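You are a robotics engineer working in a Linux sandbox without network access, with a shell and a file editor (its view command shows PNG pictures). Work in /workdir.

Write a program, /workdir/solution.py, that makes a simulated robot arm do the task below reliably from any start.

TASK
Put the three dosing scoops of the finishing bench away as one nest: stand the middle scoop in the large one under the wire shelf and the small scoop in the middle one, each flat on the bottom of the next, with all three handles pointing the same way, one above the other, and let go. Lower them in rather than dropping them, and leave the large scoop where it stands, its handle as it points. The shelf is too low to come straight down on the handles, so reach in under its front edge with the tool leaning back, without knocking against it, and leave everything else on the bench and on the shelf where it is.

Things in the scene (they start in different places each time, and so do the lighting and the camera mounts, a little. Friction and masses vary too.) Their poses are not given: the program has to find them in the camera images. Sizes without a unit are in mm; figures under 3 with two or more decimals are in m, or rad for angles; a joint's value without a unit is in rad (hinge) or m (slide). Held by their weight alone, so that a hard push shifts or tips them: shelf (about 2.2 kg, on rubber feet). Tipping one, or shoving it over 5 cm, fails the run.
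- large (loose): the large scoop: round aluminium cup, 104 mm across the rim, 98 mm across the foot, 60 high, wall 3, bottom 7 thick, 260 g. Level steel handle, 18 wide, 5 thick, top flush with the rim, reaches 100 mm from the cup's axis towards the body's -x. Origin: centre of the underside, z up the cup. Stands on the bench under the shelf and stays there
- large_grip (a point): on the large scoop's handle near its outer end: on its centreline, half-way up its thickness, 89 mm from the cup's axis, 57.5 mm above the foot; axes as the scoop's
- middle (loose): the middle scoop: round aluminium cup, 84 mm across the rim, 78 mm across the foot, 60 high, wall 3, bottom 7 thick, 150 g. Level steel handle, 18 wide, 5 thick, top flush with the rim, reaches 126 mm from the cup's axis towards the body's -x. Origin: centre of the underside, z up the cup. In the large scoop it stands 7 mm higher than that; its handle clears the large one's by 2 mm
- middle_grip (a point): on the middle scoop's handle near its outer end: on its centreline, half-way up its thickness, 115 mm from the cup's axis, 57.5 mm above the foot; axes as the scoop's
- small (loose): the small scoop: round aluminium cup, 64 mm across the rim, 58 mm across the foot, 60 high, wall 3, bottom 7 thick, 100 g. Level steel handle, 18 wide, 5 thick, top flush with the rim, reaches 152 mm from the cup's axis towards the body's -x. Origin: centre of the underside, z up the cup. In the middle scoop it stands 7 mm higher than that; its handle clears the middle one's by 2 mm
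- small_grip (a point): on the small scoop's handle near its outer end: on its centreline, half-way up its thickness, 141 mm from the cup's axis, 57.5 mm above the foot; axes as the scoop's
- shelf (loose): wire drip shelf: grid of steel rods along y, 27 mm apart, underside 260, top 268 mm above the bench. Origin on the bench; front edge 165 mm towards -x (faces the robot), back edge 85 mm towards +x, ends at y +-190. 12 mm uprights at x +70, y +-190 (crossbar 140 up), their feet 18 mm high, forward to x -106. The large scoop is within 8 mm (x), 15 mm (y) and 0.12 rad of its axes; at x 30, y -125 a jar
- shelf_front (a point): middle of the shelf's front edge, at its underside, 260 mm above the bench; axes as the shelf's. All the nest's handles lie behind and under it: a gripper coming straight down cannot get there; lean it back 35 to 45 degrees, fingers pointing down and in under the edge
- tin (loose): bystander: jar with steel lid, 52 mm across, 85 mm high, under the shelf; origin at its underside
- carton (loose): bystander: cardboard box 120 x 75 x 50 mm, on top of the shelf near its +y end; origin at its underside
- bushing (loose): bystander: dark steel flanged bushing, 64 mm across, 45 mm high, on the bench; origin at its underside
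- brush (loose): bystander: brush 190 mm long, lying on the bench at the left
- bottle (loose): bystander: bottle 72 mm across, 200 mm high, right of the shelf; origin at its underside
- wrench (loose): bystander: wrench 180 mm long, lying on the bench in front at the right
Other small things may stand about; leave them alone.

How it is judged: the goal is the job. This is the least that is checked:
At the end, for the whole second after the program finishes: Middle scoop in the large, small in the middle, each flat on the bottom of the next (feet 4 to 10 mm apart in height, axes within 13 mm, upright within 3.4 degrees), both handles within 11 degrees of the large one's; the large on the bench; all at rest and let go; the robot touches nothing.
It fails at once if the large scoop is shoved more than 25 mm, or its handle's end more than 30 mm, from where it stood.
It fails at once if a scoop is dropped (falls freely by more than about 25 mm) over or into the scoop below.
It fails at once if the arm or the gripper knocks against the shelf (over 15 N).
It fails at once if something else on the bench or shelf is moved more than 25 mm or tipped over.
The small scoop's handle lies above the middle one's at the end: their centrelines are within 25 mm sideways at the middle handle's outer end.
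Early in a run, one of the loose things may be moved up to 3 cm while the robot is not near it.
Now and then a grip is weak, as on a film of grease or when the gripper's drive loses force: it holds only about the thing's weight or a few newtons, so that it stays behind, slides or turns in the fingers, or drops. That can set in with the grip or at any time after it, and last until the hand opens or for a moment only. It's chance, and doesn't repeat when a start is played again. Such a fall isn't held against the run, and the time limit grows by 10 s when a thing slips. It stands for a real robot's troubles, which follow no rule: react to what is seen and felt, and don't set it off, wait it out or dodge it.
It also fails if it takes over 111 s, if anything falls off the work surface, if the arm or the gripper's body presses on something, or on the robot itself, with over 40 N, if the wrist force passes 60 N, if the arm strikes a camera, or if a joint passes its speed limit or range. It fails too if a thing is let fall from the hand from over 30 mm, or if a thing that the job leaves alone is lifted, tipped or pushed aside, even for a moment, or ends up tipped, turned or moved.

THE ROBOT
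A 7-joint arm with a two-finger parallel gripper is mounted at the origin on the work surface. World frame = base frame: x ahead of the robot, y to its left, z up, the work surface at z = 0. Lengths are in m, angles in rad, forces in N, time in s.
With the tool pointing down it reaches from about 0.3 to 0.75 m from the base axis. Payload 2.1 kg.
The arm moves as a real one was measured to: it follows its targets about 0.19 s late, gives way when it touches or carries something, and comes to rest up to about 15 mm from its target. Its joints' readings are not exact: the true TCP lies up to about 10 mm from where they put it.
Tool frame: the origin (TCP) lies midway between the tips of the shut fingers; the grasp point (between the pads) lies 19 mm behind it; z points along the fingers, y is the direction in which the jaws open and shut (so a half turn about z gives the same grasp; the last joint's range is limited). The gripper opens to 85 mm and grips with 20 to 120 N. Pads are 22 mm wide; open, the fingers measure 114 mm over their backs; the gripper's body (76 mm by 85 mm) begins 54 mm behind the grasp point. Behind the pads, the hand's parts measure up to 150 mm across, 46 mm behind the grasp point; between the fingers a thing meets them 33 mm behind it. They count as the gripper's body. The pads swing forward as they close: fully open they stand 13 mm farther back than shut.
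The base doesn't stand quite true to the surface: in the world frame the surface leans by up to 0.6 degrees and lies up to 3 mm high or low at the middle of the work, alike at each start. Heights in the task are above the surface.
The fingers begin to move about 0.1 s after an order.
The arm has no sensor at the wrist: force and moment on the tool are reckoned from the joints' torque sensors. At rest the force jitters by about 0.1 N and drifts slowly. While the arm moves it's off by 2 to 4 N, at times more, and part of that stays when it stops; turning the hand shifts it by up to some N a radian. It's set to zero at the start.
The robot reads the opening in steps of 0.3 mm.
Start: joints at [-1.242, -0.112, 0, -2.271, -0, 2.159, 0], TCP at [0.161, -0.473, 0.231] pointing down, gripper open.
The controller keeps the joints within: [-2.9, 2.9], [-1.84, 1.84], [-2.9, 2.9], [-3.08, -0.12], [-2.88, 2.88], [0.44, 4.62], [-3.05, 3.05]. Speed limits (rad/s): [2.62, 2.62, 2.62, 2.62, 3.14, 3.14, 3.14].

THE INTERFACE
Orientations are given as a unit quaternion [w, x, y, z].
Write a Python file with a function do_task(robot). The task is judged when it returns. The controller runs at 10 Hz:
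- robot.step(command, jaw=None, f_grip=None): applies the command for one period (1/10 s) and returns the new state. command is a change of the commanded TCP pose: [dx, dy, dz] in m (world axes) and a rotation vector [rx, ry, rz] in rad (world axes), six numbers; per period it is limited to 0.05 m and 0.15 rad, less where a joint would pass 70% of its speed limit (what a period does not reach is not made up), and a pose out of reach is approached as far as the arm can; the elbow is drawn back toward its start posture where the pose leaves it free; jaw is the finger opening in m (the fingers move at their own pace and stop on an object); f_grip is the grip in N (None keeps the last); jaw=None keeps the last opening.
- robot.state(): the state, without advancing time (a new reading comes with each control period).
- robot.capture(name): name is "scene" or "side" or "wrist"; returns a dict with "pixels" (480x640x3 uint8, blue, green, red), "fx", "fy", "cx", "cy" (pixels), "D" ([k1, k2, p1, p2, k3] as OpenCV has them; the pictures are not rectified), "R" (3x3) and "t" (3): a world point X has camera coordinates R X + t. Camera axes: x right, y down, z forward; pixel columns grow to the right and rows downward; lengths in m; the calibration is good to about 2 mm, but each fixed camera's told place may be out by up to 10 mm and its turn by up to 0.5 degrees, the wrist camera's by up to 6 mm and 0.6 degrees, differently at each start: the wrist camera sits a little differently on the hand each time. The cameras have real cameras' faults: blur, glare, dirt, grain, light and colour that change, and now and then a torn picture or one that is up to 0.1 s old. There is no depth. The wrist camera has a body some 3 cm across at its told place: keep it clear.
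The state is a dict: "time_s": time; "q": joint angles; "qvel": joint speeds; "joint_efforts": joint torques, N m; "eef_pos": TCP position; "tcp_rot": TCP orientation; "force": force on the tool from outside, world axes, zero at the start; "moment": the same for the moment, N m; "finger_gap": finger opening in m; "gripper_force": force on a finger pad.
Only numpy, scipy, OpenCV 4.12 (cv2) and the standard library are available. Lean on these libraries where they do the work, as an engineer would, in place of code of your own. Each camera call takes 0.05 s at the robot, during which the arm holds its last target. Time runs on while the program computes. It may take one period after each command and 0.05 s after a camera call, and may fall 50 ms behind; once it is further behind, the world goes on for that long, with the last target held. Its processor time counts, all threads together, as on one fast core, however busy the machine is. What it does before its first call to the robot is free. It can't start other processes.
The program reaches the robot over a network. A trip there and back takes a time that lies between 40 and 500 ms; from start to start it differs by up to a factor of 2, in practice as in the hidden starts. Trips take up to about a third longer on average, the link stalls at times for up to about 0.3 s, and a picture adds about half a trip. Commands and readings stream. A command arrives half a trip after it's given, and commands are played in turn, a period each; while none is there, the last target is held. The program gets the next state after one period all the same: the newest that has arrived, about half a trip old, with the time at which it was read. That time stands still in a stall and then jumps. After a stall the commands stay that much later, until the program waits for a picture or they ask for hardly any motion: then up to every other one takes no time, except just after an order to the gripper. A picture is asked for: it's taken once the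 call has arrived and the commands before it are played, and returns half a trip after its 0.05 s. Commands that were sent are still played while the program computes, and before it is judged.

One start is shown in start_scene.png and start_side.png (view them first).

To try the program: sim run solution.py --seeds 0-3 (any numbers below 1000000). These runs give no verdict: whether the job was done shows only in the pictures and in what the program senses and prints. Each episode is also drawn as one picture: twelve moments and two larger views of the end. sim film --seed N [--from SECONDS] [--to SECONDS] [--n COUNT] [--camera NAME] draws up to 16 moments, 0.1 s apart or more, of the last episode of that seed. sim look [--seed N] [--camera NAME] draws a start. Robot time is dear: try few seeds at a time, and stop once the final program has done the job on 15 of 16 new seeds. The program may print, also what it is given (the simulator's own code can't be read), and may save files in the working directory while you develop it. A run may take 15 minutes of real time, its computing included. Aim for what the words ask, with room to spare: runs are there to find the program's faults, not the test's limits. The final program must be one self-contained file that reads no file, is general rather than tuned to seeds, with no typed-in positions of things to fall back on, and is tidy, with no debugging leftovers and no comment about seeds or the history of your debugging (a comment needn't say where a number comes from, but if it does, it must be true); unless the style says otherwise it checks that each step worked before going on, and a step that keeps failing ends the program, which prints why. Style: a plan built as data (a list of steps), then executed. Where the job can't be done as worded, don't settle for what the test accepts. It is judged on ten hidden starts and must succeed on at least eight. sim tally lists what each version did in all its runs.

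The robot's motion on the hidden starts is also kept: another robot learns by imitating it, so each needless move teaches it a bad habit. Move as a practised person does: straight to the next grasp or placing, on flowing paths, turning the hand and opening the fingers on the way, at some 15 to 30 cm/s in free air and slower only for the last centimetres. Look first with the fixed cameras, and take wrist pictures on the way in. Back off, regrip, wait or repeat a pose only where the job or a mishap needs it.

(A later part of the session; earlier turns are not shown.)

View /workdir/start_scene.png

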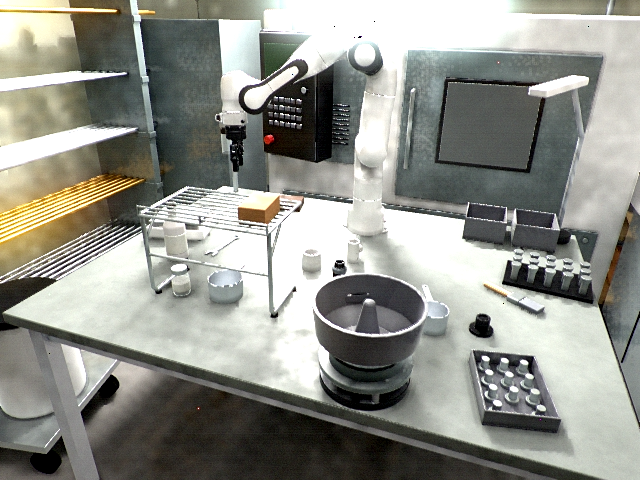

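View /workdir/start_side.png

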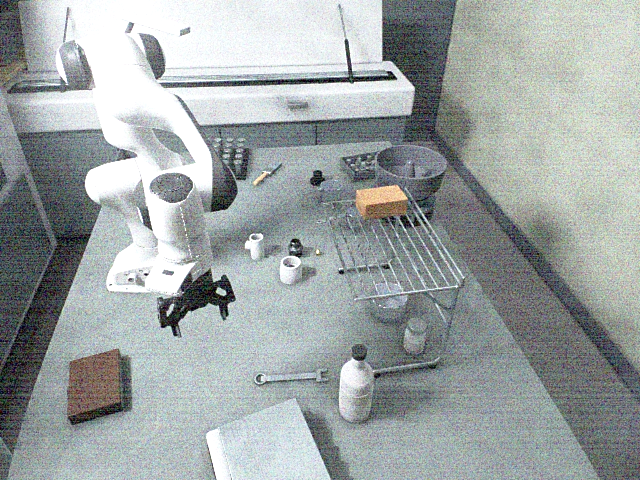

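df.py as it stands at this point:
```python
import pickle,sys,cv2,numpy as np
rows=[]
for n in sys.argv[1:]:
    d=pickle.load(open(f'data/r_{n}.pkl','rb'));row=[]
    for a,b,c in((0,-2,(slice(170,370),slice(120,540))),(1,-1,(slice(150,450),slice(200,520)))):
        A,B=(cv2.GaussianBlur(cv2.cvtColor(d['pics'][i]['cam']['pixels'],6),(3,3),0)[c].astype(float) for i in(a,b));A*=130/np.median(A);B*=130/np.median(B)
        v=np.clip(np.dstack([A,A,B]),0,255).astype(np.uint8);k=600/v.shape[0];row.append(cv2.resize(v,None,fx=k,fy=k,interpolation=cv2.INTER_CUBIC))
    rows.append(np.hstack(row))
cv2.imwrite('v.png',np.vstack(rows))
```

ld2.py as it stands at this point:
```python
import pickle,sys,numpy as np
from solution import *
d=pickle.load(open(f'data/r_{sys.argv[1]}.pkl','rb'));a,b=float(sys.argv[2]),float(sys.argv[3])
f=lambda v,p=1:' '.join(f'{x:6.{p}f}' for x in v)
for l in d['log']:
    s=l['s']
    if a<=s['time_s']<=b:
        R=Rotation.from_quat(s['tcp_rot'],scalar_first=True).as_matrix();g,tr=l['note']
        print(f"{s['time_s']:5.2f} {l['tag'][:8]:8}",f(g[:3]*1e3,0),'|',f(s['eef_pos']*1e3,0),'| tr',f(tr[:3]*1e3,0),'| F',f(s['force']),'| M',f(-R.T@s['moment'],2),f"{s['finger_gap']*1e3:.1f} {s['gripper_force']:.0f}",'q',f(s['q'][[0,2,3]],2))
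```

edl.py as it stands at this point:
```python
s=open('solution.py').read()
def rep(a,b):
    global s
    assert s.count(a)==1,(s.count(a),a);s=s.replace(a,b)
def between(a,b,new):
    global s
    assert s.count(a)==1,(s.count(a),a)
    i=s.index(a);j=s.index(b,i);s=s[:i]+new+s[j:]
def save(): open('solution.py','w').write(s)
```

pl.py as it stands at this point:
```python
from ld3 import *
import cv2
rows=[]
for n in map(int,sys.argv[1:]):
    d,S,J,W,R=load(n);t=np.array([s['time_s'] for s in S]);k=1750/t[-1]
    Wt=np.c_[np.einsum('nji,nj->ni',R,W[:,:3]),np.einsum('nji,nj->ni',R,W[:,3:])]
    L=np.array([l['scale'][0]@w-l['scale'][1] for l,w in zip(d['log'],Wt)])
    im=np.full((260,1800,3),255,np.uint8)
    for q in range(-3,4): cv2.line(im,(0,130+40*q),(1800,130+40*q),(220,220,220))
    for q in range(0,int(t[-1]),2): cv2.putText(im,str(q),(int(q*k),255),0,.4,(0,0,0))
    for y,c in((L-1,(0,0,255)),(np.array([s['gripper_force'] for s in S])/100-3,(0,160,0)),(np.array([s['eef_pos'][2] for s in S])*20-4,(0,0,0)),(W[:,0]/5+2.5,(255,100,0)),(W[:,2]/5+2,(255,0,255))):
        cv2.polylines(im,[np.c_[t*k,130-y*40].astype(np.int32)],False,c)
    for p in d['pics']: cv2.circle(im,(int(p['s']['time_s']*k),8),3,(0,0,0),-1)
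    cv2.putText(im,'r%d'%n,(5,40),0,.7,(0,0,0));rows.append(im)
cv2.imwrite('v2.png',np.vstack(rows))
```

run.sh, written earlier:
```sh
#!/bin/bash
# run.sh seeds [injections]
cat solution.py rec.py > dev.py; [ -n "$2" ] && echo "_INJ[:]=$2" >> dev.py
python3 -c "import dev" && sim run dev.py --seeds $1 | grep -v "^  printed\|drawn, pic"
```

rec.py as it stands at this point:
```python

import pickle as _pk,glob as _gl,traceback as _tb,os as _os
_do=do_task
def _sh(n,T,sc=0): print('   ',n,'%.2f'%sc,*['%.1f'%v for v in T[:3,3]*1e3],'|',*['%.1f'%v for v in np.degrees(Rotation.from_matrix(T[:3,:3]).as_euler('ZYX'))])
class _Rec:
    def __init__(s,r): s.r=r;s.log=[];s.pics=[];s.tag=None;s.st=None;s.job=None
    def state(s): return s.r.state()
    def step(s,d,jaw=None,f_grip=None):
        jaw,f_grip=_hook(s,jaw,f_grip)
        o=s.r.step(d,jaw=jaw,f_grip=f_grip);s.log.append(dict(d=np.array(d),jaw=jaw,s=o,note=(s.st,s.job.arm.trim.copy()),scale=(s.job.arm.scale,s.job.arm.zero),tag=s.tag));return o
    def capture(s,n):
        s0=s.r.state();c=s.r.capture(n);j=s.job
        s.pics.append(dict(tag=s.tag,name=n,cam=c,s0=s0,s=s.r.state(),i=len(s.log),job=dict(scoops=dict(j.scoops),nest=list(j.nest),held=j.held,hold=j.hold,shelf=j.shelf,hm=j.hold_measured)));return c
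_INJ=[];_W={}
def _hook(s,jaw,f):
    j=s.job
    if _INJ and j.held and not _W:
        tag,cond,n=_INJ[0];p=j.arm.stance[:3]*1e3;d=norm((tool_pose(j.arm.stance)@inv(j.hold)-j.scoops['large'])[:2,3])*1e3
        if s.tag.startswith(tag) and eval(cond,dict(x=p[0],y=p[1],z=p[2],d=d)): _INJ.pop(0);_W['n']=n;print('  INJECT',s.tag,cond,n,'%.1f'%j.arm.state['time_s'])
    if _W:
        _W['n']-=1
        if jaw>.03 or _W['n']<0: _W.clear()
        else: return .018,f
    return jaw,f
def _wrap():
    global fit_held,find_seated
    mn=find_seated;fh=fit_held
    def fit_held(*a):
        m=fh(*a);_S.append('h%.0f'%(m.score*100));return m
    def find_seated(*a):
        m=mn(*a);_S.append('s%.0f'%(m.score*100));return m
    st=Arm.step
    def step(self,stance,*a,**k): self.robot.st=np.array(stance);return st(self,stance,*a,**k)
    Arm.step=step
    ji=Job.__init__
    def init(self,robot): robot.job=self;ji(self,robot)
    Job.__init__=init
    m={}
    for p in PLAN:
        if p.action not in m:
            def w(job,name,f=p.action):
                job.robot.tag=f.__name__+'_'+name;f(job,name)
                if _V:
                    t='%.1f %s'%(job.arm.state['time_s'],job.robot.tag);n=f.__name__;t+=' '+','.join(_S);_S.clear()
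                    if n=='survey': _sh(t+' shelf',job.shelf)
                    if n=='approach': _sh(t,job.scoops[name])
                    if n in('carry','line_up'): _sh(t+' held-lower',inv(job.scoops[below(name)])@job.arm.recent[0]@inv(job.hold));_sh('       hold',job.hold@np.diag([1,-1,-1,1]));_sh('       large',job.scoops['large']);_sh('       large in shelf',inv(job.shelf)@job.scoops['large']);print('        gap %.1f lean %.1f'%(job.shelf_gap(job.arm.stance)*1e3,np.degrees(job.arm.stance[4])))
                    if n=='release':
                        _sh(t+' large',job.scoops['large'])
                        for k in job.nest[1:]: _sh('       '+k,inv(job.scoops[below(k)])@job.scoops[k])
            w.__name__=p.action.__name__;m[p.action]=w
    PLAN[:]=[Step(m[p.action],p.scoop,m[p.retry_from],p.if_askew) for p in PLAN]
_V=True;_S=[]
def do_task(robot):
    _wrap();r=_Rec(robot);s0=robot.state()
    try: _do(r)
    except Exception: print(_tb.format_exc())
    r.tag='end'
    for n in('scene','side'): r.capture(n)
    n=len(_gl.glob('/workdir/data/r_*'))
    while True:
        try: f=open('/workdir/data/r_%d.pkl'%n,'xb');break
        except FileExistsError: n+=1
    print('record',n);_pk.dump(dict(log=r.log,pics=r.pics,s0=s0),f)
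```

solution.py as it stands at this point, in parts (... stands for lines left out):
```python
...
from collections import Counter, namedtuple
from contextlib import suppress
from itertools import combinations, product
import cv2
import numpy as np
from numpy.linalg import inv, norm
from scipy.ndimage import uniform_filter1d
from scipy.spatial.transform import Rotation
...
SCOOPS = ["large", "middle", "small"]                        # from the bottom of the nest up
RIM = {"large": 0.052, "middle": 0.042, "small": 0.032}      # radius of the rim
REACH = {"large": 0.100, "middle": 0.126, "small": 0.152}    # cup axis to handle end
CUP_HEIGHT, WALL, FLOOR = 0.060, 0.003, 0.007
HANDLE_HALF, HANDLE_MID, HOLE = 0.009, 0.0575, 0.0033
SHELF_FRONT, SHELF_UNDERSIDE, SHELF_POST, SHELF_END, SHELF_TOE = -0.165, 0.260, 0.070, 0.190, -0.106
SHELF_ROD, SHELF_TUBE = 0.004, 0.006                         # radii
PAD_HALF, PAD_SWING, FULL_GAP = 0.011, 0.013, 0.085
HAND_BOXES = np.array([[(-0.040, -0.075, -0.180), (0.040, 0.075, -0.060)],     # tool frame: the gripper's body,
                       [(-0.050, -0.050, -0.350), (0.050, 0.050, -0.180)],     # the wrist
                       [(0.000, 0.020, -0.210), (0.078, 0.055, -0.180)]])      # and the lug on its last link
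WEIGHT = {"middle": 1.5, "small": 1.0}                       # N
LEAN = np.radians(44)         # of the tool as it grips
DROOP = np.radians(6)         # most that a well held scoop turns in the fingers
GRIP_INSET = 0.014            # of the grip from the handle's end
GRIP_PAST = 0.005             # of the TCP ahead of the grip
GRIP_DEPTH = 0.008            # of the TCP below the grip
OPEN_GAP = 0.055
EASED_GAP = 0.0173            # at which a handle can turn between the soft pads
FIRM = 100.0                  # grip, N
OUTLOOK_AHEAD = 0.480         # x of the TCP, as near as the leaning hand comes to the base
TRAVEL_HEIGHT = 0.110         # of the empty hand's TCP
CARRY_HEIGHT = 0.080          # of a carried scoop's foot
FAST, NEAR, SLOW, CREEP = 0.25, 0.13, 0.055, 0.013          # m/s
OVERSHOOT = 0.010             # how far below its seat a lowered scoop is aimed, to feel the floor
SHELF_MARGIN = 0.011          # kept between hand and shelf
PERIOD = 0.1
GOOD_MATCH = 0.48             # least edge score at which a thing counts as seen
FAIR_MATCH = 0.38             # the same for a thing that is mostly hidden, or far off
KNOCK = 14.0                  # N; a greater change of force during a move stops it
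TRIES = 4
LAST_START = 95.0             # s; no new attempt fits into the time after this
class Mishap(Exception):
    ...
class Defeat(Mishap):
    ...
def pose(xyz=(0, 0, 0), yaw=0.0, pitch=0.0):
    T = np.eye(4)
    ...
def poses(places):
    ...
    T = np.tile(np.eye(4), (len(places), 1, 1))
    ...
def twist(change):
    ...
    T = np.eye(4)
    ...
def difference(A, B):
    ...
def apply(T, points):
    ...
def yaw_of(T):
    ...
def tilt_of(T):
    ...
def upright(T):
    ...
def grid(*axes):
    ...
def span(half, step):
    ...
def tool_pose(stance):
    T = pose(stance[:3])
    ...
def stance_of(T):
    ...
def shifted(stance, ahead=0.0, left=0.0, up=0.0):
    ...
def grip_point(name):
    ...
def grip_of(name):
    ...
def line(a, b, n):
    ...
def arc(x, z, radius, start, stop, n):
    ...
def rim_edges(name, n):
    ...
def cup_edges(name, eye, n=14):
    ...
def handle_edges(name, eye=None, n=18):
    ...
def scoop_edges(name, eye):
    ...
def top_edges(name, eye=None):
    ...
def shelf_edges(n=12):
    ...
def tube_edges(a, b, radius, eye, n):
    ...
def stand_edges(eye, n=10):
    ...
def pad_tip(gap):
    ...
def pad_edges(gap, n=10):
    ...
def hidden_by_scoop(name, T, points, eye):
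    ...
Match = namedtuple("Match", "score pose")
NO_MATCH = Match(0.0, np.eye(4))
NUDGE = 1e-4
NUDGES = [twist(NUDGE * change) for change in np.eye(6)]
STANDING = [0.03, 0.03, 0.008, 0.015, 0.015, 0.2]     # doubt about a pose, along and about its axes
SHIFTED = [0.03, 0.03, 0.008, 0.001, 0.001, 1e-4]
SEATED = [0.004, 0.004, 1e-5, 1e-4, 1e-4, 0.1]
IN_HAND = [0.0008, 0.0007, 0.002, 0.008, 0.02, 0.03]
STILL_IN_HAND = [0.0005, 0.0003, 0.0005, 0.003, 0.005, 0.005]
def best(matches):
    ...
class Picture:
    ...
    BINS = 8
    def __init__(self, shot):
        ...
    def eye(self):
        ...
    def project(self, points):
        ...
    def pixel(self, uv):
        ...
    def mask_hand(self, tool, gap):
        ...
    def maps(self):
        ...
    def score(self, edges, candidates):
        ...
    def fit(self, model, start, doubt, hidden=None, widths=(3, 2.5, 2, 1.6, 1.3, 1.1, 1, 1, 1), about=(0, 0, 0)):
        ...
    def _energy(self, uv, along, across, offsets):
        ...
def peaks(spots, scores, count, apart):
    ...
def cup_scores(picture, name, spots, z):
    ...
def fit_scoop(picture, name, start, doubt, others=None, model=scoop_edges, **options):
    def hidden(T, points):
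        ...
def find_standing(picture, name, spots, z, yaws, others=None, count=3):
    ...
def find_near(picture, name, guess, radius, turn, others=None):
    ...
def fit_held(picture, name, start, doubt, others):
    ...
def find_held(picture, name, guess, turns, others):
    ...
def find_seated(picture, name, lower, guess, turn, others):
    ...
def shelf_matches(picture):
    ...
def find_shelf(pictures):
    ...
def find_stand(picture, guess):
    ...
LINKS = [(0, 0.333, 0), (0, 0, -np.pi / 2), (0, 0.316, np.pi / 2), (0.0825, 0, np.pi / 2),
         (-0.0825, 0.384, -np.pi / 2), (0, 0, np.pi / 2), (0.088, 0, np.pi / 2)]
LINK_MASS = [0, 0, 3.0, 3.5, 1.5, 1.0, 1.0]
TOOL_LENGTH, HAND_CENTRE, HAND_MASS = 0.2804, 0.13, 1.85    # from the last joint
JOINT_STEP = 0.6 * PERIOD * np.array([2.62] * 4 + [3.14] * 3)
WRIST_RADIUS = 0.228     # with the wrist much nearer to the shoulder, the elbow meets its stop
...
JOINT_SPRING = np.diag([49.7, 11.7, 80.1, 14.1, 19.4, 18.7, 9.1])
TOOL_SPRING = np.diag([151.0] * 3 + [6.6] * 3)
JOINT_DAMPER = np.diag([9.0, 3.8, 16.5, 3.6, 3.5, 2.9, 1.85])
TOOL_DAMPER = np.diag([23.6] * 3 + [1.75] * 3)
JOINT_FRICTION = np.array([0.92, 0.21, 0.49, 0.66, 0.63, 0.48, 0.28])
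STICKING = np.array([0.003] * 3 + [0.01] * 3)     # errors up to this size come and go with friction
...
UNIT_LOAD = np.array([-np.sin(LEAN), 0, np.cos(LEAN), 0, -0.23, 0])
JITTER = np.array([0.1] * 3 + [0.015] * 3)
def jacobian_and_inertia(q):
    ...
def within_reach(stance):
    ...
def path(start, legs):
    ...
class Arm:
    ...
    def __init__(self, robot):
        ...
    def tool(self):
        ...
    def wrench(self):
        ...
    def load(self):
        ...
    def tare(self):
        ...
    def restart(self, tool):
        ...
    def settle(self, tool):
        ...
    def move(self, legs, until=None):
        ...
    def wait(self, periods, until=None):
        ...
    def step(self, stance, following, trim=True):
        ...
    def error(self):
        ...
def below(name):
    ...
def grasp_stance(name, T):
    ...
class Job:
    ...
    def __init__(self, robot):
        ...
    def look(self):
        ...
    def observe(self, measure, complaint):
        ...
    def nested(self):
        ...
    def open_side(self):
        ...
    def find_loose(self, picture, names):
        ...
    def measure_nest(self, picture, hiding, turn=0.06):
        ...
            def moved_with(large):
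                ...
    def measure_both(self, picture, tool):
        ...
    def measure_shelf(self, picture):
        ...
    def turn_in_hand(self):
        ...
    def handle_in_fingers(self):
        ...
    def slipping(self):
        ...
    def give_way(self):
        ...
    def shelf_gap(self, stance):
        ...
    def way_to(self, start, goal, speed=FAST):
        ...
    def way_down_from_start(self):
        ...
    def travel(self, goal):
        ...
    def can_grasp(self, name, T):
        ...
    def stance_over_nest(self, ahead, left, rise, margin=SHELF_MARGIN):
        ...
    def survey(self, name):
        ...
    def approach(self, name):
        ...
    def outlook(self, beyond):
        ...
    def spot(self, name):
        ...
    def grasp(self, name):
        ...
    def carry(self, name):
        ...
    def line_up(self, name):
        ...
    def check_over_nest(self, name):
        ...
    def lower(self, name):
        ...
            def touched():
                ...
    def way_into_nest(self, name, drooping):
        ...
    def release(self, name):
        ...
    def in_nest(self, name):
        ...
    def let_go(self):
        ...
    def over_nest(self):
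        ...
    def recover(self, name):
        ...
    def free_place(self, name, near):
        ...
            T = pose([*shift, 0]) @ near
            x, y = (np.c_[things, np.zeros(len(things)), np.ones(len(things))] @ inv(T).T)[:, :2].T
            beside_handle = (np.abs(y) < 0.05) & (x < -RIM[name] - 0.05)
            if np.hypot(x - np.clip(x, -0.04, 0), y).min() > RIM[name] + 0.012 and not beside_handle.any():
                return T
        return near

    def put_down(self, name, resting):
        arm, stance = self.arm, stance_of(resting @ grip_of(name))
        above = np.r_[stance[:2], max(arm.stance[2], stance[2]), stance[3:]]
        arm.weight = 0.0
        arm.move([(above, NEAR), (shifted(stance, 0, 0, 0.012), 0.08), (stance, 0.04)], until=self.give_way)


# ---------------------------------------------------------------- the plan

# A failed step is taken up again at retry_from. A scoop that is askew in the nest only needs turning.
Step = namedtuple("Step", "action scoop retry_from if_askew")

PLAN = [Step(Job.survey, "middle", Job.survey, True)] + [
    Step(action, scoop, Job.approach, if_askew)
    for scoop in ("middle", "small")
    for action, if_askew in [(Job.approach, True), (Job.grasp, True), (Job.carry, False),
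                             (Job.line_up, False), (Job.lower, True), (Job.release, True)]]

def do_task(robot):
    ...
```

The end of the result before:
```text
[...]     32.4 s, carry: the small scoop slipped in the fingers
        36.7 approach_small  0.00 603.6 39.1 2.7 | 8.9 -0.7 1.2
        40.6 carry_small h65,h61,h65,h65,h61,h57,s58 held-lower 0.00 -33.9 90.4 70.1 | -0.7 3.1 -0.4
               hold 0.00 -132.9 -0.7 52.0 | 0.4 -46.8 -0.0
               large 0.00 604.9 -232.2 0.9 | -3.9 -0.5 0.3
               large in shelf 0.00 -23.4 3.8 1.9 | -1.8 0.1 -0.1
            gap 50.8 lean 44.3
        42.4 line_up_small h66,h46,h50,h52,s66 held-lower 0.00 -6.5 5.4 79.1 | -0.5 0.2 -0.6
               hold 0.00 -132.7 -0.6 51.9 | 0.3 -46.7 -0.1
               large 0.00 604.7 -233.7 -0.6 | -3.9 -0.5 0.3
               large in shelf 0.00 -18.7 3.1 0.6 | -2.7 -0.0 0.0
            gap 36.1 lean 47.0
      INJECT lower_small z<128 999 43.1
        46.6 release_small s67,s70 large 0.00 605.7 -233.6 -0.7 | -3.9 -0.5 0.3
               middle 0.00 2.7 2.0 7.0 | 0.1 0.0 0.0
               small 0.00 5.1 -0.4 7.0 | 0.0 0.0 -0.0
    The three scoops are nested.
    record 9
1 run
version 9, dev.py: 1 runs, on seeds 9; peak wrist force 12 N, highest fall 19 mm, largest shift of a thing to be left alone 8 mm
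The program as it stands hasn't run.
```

```bash
cd /workdir && python3 df.py 9; python3 ld2.py 9 11.3 19.5 | cut -c1-175; sim film --seed 9 --from 11.6 --to 18.4 --n 12 --camera wrist
```

View /workdir/v.png

View /workdir/v2.png

```text
11.42 carry_mi    474    -13    132 |    476     30    131 | tr     -1      1      0 | F   -1.7    2.8   -0.9 | M  -0.04   1.45  -0.20 14.1 98 q   0.56  -0.54  -2.99
11.51 carry_mi    472    -38    132 |    475      8    131 | tr     -1      1      0 | F   -2.0    3.1   -2.7 | M   0.06   1.33  -0.12 14.1 98 q   0.51  -0.58  -2.99
11.59 carry_mi    469    -62    132 |    473    -12    132 | tr     -1      1      0 | F   -1.7    2.6   -1.4 | M  -0.01   1.39  -0.15 14.1 98 q   0.47  -0.62  -2.99
11.71 carry_mi    467    -86    132 |    469    -38    132 | tr     -1      1      0 | F   -2.5    3.1   -2.3 | M   0.00   1.41  -0.13 14.1 98 q   0.41  -0.67  -2.99
11.82 carry_mi    466   -106    132 |    468    -65    134 | tr     -1      1      0 | F   -2.2    2.5   -1.7 | M  -0.02   1.41  -0.10 15.7 56 q   0.35  -0.72  -2.97
11.89 carry_mi    466   -121    132 |    468    -81    135 | tr     -1      1      0 | F   -1.1    2.0   -0.0 | M  -0.04   1.04  -0.13 17.9 1 q   0.31  -0.74  -2.96
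11.98 carry_mi    466   -129    131 |    468   -102    137 | tr     -1      1      0 | F   -1.2    3.5   -0.3 | M   0.10   0.96  -0.23 17.9 0 q   0.26  -0.76  -2.93
12.12 carry_mi    465   -134    131 |    467   -126    138 | tr     -1      1      0 | F   -2.4    2.7    0.4 | M   0.04   1.05  -0.18 17.9 0 q   0.19  -0.77  -2.90
12.12 carry_mi    465   -134    131 |    467   -126    138 | tr     -1      1      0 | F   -2.4    2.7    0.4 | M   0.04   1.05  -0.18 17.9 0 q   0.19  -0.77  -2.90
12.32 carry_mi    466   -132    131 |    465   -141    138 | tr     -1      1      0 | F   -1.5    2.3   -0.2 | M   0.07   1.00  -0.15 17.9 0 q   0.14  -0.77  -2.88
12.41 carry_mi    467   -130    128 |    465   -140    137 | tr     -1      1      0 | F   -2.1    2.2    0.2 | M  -0.01   1.05  -0.11 17.9 0 q   0.13  -0.76  -2.88
12.52 carry_mi    467   -128    124 |    466   -137    137 | tr     -1      1     -1 | F   -1.7    0.8   -0.1 | M  -0.06   1.01  -0.00 17.9 0 q   0.12  -0.74  -2.88
12.62 carry_mi    468   -127    118 |    467   -133    134 | tr     -1      2     -1 | F   -2.1    2.0    0.5 | M  -0.04   0.97  -0.05 17.9 0 q   0.12  -0.73  -2.88
12.71 carry_mi    468   -126    111 |    467   -129    127 | tr     -1      2     -1 | F   -1.6    2.1    1.4 | M  -0.10   1.04  -0.12 17.9 0 q   0.12  -0.71  -2.88
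12.82 carry_mi    468   -126    103 |    466   -125    117 | tr     -1      2     -1 | F   -2.7    1.3    1.0 | M  -0.19   1.11  -0.02 17.9 0 q   0.11  -0.68  -2.88
12.91 carry_mi    468   -126     94 |    467   -123    108 | tr     -1      2     -1 | F   -2.1    1.7    1.1 | M  -0.15   1.09  -0.07 17.9 0 q   0.10  -0.65  -2.87
13.02 carry_mi    468   -126     86 |    468   -123     98 | tr     -1      1     -1 | F   -1.1    1.6    0.2 | M  -0.08   1.00  -0.09 17.9 0 q   0.08  -0.62  -2.86
13.12 carry_mi    468   -126     78 |    468   -124     90 | tr     -1      1     -1 | F   -1.6    2.0    0.9 | M  -0.09   1.06  -0.13 17.9 0 q   0.06  -0.59  -2.85
13.22 carry_mi    468   -126     71 |    468   -124     82 | tr     -1      1     -1 | F   -2.3    1.1    0.2 | M  -0.11   1.02  -0.00 17.9 0 q   0.03  -0.56  -2.84
13.32 carry_mi    468   -126     64 |    468   -124     74 | tr     -1      1     -1 | F   -2.1    2.5    0.8 | M  -0.08   1.06  -0.14 17.9 0 q   0.00  -0.52  -2.84
13.41 carry_mi    468   -126     59 |    468   -124     68 | tr     -1      1     -1 | F   -1.9    2.1    0.3 | M  -0.07   1.03  -0.10 17.9 0 q  -0.02  -0.49  -2.83
13.51 carry_mi    468   -126     55 |    470   -124     66 | tr     -1      1     -1 | F   -3.6    1.9    6.9 | M  -0.12   0.12  -0.12 17.9 3 q  -0.05  -0.46  -2.83
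13.62 carry_mi    468   -126     52 |    472   -124     66 | tr     -1      1     -1 | F   -5.0    2.6    7.1 | M  -0.16  -0.05  -0.08 17.9 4 q  -0.08  -0.43  -2.82
13.72 carry_mi    468   -126     50 |    473   -124     66 | tr     -1      1     -1 | F   -4.2    1.9    7.6 | M  -0.14  -0.17  -0.06 17.9 4 q  -0.10  -0.40  -2.82
13.81 carry_mi    468   -126     50 |    473   -124     66 | tr     -1      1     -1 | F   -4.4    1.8    8.1 | M  -0.18  -0.22  -0.05 17.9 4 q  -0.13  -0.37  -2.82
13.90 carry_mi    468   -126     49 |    474   -124     66 | tr     -2      1     -1 | F   -5.0    2.4    9.7 | M  -0.20  -0.56  -0.08 17.9 5 q  -0.15  -0.35  -2.82
14.03 carry_mi    474   -124     66 |    474   -124     66 | tr     -2      1     -1 | F   -4.8    2.1    8.8 | M  -0.19  -0.35  -0.06 17.9 5 q  -0.18  -0.32  -2.82
14.12 carry_mi    474   -124     66 |    475   -124     66 | tr     -2      1     -1 | F   -4.6    2.1    8.9 | M  -0.17  -0.36  -0.08 17.9 5 q  -0.19  -0.31  -2.82
14.21 carry_mi    474   -124     66 |    475   -125     66 | tr     -2      1     -1 | F   -3.4    2.1    7.9 | M  -0.09  -0.45  -0.10 17.9 4 q  -0.20  -0.29  -2.82
14.31 carry_mi    473   -124     67 |    475   -125     66 | tr     -2      1     -1 | F   -1.3    2.0    0.8 | M   0.13   0.65  -0.11 30.1 1 q  -0.22  -0.28  -2.82
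14.43 carry_mi    470   -124     70 |    474   -125     65 | tr     -3      1     -1 | F   -1.2    0.8    0.6 | M   0.01   0.91  -0.05 47.5 0 q  -0.24  -0.26  -2.82
14.52 carry_mi    465   -124     74 |    474   -124     64 | tr     -3      1     -1 | F   -1.2    1.2    0.6 | M  -0.04   0.85  -0.06 54.9 0 q  -0.25  -0.25  -2.83
14.58 carry_mi    458   -124     80 |    473   -124     64 | tr     -3      1     -1 | F   -0.6    2.3   -0.2 | M  -0.03   1.03  -0.15 54.9 0 q  -0.26  -0.24  -2.83
14.72 carry_mi    450   -124     88 |    465   -123     69 | tr     -3      1     -1 | F   -1.6    3.0   -0.4 | M  -0.01   1.05  -0.15 54.9 0 q  -0.27  -0.24  -2.86
14.82 carry_mi    443   -124     97 |    457   -122     77 | tr     -2      1     -1 | F   -1.1    2.4   -1.0 | M   0.02   0.96  -0.10 54.9 0 q  -0.29  -0.24  -2.89
14.92 carry_mi    439   -123    104 |    449   -122     86 | tr     -2      1     -1 | F   -0.3    2.1   -1.1 | M   0.06   0.90  -0.09 54.9 0 q  -0.30  -0.24  -2.92
15.02 carry_mi    437   -123    110 |    442   -122     95 | tr     -2      0     -1 | F   -1.7    2.0   -0.5 | M   0.01   0.96  -0.05 54.9 0 q  -0.32  -0.25  -2.95
15.12 carry_mi    437   -123    113 |    437   -123    103 | tr     -2      0     -1 | F   -2.0    2.2   -0.1 | M   0.01   0.97  -0.09 54.9 0 q  -0.33  -0.26  -2.97
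15.22 carry_mi    437   -123    115 |    435   -123    107 | tr     -2      0     -0 | F   -1.8    1.9    0.6 | M  -0.04   1.03  -0.10 54.9 0 q  -0.33  -0.26  -2.98
15.32 carry_mi    437   -123    115 |    434   -122    108 | tr     -2      0     -0 | F   -1.6    2.0   -1.5 | M   0.01   0.86   0.01 54.9 0 q  -0.33  -0.26  -2.98
15.42 approach    437   -123    114 |    434   -122    108 | tr     -2      0     -0 | F   -1.9    2.4   -1.2 | M   0.02   0.93  -0.06 54.9 0 q  -0.33  -0.26  -2.98
15.53 approach    438   -124    112 |    434   -122    108 | tr     -2      0     -0 | F   -1.6    1.8   -0.9 | M  -0.01   0.94  -0.04 54.9 0 q  -0.33  -0.26  -2.98
15.62 approach    438   -124    109 |    434   -122    108 | tr     -1      0     -0 | F   -1.5    1.8   -0.8 | M  -0.00   0.93  -0.04 54.9 0 q  -0.33  -0.26  -2.98
15.72 approach    438   -125    107 |    434   -123    106 | tr     -1      0     -0 | F   -2.0    2.4   -0.4 | M  -0.01   1.01  -0.10 54.9 0 q  -0.33  -0.26  -2.98
15.82 approach    438   -125    105 |    436   -125    104 | tr     -1      0      0 | F   -1.4    2.7    0.7 | M  -0.05   1.05  -0.18 54.9 0 q  -0.33  -0.26  -2.97
15.92 approach    438   -125    104 |    437   -126    103 | tr     -1      0      0 | F   -1.4    2.5   -0.4 | M  -0.00   0.95  -0.10 54.9 0 q  -0.33  -0.26  -2.97
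16.55 grasp_mi    438   -124    101 |    438   -127    102 | tr     -0      1      1 | F   -3.0    2.0    0.4 | M  -0.13   1.04  -0.04 54.9 0 q  -0.33  -0.26  -2.96
16.64 grasp_mi    440   -121     99 |    438   -127    102 | tr     -0      1      1 | F   -3.1    2.0    0.2 | M  -0.13   1.04  -0.03 54.9 0 q  -0.33  -0.26  -2.96
16.73 grasp_mi    442   -115     97 |    438   -127    102 | tr     -0      1      1 | F   -3.3    1.4    0.4 | M  -0.17   1.00   0.00 54.9 0 q  -0.33  -0.26  -2.96
16.82 grasp_mi    445   -108     93 |    439   -127    101 | tr     -0      1      1 | F   -2.4    1.0    0.8 | M   0.08   1.01  -0.12 54.9 0 q  -0.31  -0.24  -2.97
16.95 grasp_mi    446    -99     89 |    443   -116     98 | tr     -1      1      1 | F   -2.6    0.5    0.8 | M  -0.13   1.05   0.01 54.9 0 q  -0.24  -0.20  -2.99
17.05 grasp_mi    445    -90     85 |    445   -103     93 | tr     -1      1      1 | F   -1.8    1.9   -0.0 | M  -0.10   0.98  -0.03 54.9 0 q  -0.16  -0.16  -3.00
17.09 grasp_mi    440    -80     81 |    446    -98     90 | tr     -1      1      1 | F   -1.9    0.2   -0.2 | M  -0.06   0.97   0.07 54.9 0 q  -0.13  -0.14  -3.00
17.25 grasp_mi    431    -71     76 |    444    -82     83 | tr     -1      1      1 | F   -1.0    1.2    0.3 | M  -0.11   0.98  -0.00 54.9 0 q  -0.01  -0.07  -3.00
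17.34 grasp_mi    421    -63     72 |    440    -74     80 | tr     -1      1      1 | F   -0.9    1.6    0.1 | M  -0.13   0.97   0.00 54.9 0 q   0.05  -0.04  -3.00
17.43 grasp_mi    413    -57     68 |    433    -67     76 | tr     -1      1      1 | F   -0.3    1.1    0.3 | M  -0.07   0.95  -0.05 54.9 0 q   0.10  -0.01  -3.01
17.54 grasp_mi    407    -53     64 |    422    -60     72 | tr     -1      1      1 | F   -0.9    1.3    0.7 | M  -0.04   1.03  -0.07 54.9 0 q   0.16   0.03  -3.01
17.64 grasp_mi    405    -52     60 |    412    -53     68 | tr     -1      1      1 | F   -0.9    1.4    0.7 | M  -0.07   1.04  -0.05 54.9 0 q   0.21   0.06  -3.01
17.73 grasp_mi    407    -53     56 |    406    -49     64 | tr     -1      1      1 | F   -0.8    2.8    1.0 | M  -0.08   1.08  -0.14 54.9 0 q   0.24   0.08  -3.01
17.83 grasp_mi    409    -54     53 |    404    -46     60 | tr     -1      1      1 | F   -2.1    2.0    0.4 | M  -0.13   1.06   0.03 54.9 0 q   0.26   0.09  -3.00
17.94 grasp_mi    411    -55     50 |    405    -46     55 | tr     -1      0      1 | F   -1.2    1.8    1.0 | M  -0.15   1.08  -0.05 54.9 0 q   0.26   0.09  -2.98
18.03 grasp_mi    412    -56     49 |    407    -47     52 | tr     -1      0      1 | F   -1.3    1.8    1.3 | M  -0.15   1.10  -0.06 54.9 0 q   0.26   0.08  -2.97
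18.15 grasp_mi    413    -56     48 |    410    -50     49 | tr     -1     -0      2 | F   -1.4    1.9    0.2 | M  -0.14   1.01   0.01 54.9 0 q   0.25   0.07  -2.96
18.25 grasp_mi    413    -56     48 |    411    -54     48 | tr     -0     -0      2 | F   -1.1    1.9   -0.4 | M  -0.07   0.97  -0.00 54.9 0 q   0.24   0.07  -2.96
18.35 grasp_mi    413    -56     48 |    411    -56     47 | tr     -0     -1      2 | F   -1.0    2.4   -0.6 | M  -0.05   0.96  -0.02 54.9 0 q   0.23   0.06  -2.96
18.45 grasp_mi    413    -56     48 |    411    -57     47 | tr     -0     -1      2 | F   -1.3    2.3    0.0 | M  -0.10   0.96  -0.00 54.9 0 q   0.23   0.06  -2.96
18.54 grasp_mi    413    -56     48 |    411    -57     47 | tr     -0     -1      2 | F   -1.1    2.4   -0.4 | M  -0.05   0.98  -0.03 54.9 0 q   0.23   0.06  -2.96
18.64 grasp_mi    413    -56     48 |    411    -57     47 | tr     -0     -1      2 | F   -1.1    2.5   -0.8 | M  -0.04   0.94  -0.02 43.1 0 q   0.23   0.06  -2.96
18.74 grasp_mi    413    -56     48 |    411    -57     47 | tr     -0     -1      2 | F   -0.9    2.7   -0.5 | M  -0.07   0.95  -0.02 27.9 0 q   0.23   0.06  -2.96
18.84 grasp_mi    413    -56     48 |    411    -57     47 | tr     -0     -1      2 | F   -0.8    2.9    0.6 | M  -0.06   0.83  -0.03 14.1 84 q   0.23   0.06  -2.96
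18.94 carry_mi    413    -56     52 |    411    -57     47 | tr     -0     -1      2 | F   -1.1    2.5    0.5 | M  -0.08   0.82   0.01 13.0 98 q   0.23   0.06  -2.96
19.02 carry_mi    413    -56     59 |    411    -57     47 | tr     -0     -0      2 | F   -1.1    2.4    0.4 | M  -0.08   0.84   0.01 13.0 98 q   0.23   0.06  -2.96
19.14 carry_mi    414    -56     69 |    411    -57     47 | tr     -0     -0      2 | F   -1.0    2.1    0.3 | M  -0.08   0.83   0.00 13.0 98 q   0.23   0.06  -2.96
19.24 carry_mi    417    -56     84 |    413    -57     51 | tr     -0     -0      2 | F   -0.8    1.6   -4.1 | M  -0.08   1.21   0.07 13.0 98 q   0.23   0.06  -2.96
19.35 carry_mi    422    -57     99 |    413    -60     64 | tr     -0     -0      2 | F   -1.6    2.9   -3.9 | M   0.00   1.59  -0.03 13.0 99 q   0.24   0.07  -2.97
19.45 carry_mi    429    -60    112 |    417    -61     83 | tr     -0     -0      2 | F   -1.8    2.1   -0.8 | M  -0.10   1.50  -0.03 13.0 99 q   0.25   0.07  -2.98
picture: /workdir/pics/part_2_9.png
```

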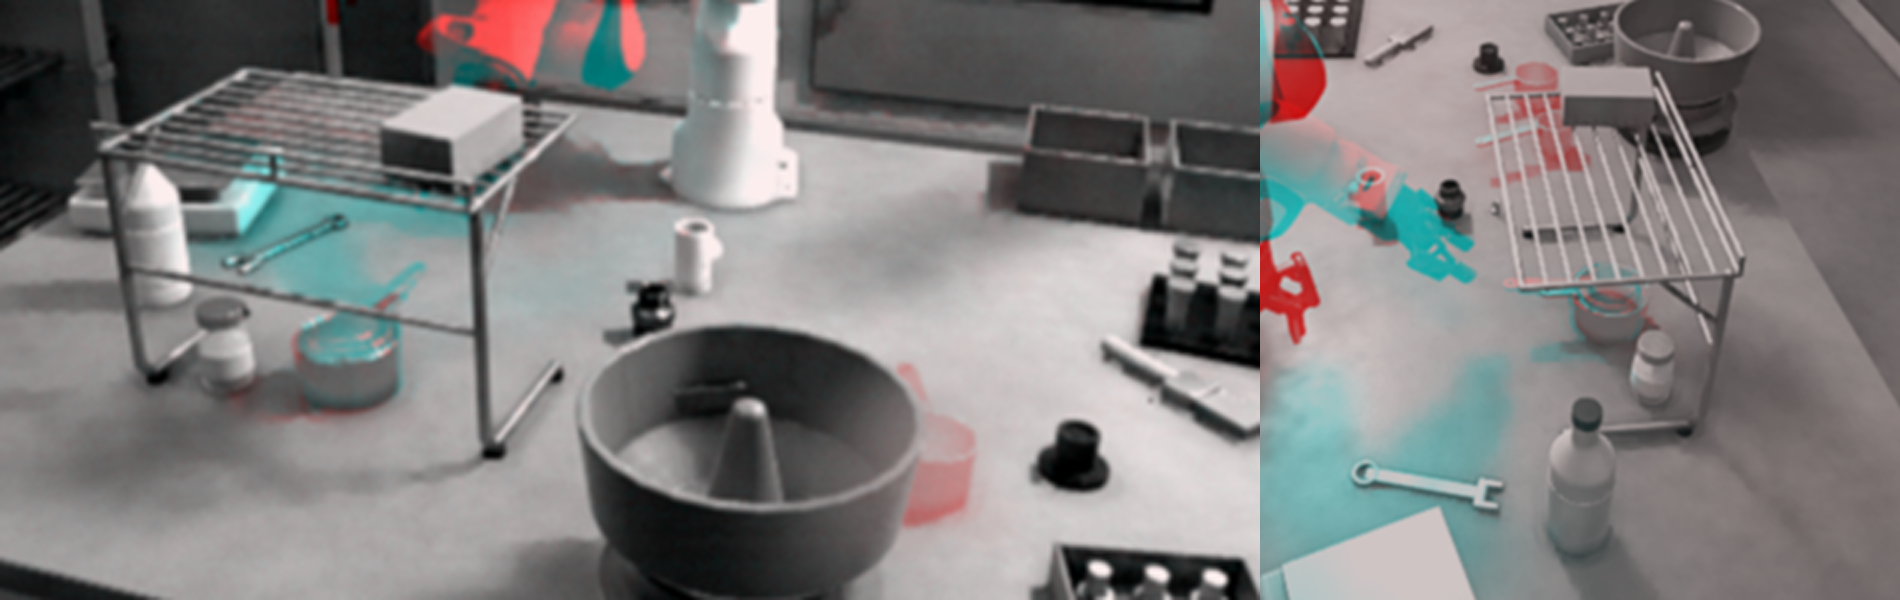

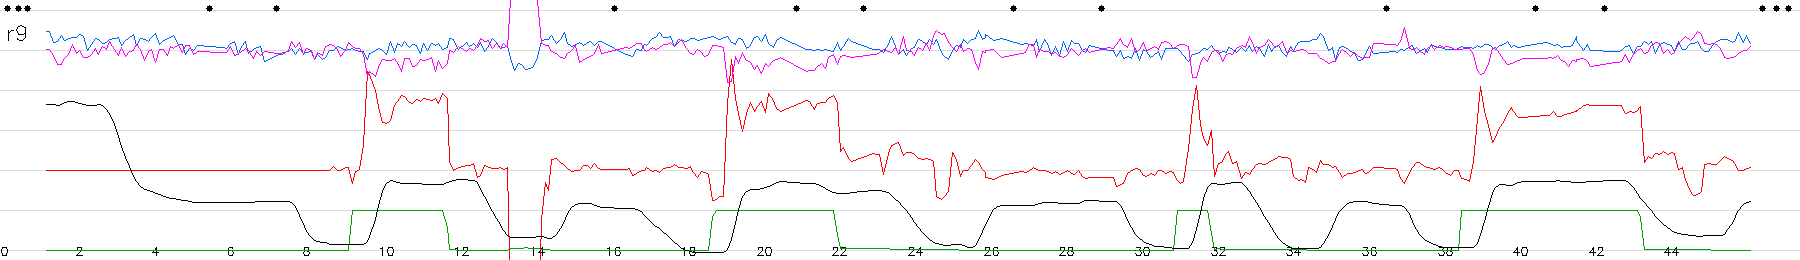

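```bash
cd /workdir && python3 - <<'E'
from edl import *
between("    def put_down(","# -----",'''    def put_down(self, name, resting):
        arm, stance = self.arm, stance_of(resting @ grip_of(name))

        def blocked():
            self.give_way()
            return arm.load < -3.5

        above = np.r_[stance[:2], max(arm.stance[2], stance[2]), stance[3:]]
        arm.weight = 0.0
        arm.move([(above, NEAR), (shifted(stance, 0, 0, 0.012), 0.08), (stance, 0.04)], until=blocked)


''')
save()
s=open('rec.py').read()
s=s.replace("if jaw>.03 or _W['n']<0: _W.clear()","if jaw>.03 or _W['n']<0 or j.arm.state['gripper_force']<.4: _W.clear()").replace("return .018,f","return .01795,f")
s=s.replace("    m={}\n","""    son=Job.stance_over_nest
    def stance_over_nest(self,*a):
        st=son(self,*a)
        if self.held in _ASK and not self.askew and self.robot.tag[:5]=='lower':
            c=pose(self.scoops['large'][:3,3]);st=stance_of(c@pose(yaw=_ASK[self.held])@inv(c)@tool_pose(st))
        return st
    Job.stance_over_nest=stance_over_nest
    m={}
""").replace("_INJ=[];","_INJ=[];_ASK={};")
open('rec.py','w').write(s)
E
./run.sh 10 "[('carry_middle','y<60',999),('carry_small','d<112',999)];_ASK.update(middle=-.25,small=.3)";python3 pl.py 10; sim tally | tail -2
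```

```text
seed 10: ran (32.12 s, 1.92 s of it while the program computed)
  peaks (forces smoothed over 0.04 s; joint_speed as a share of its limit): {'wrist_N': 4.88, 'joint_speed': 0.42}
        0.9 survey_middle  shelf 0.00 624.1 -250.3 0.0 | 0.9 0.0 0.0
        8.0 approach_middle  0.00 621.0 346.3 8.2 | 6.3 -1.0 0.1
    10.5 s, carry: the middle scoop slipped in the fingers
        14.2 approach_middle  0.00 634.7 340.6 5.2 | 0.1 -0.6 0.6
      INJECT carry_middle y<60 999 18.2
    18.9 s, carry: the middle scoop slipped in the fingers
    29.9 s, approach: the middle scoop is not to be seen standing where the hand can get at it
    Giving up: the middle scoop is not to be seen standing where the hand can get at it.
    record 10
1 run
version 10, dev.py: 1 runs, on seeds 10; peak wrist force 5 N, highest fall 8 mm, largest shift of a thing to be left alone 3 mm
The program as it stands hasn't run.
```

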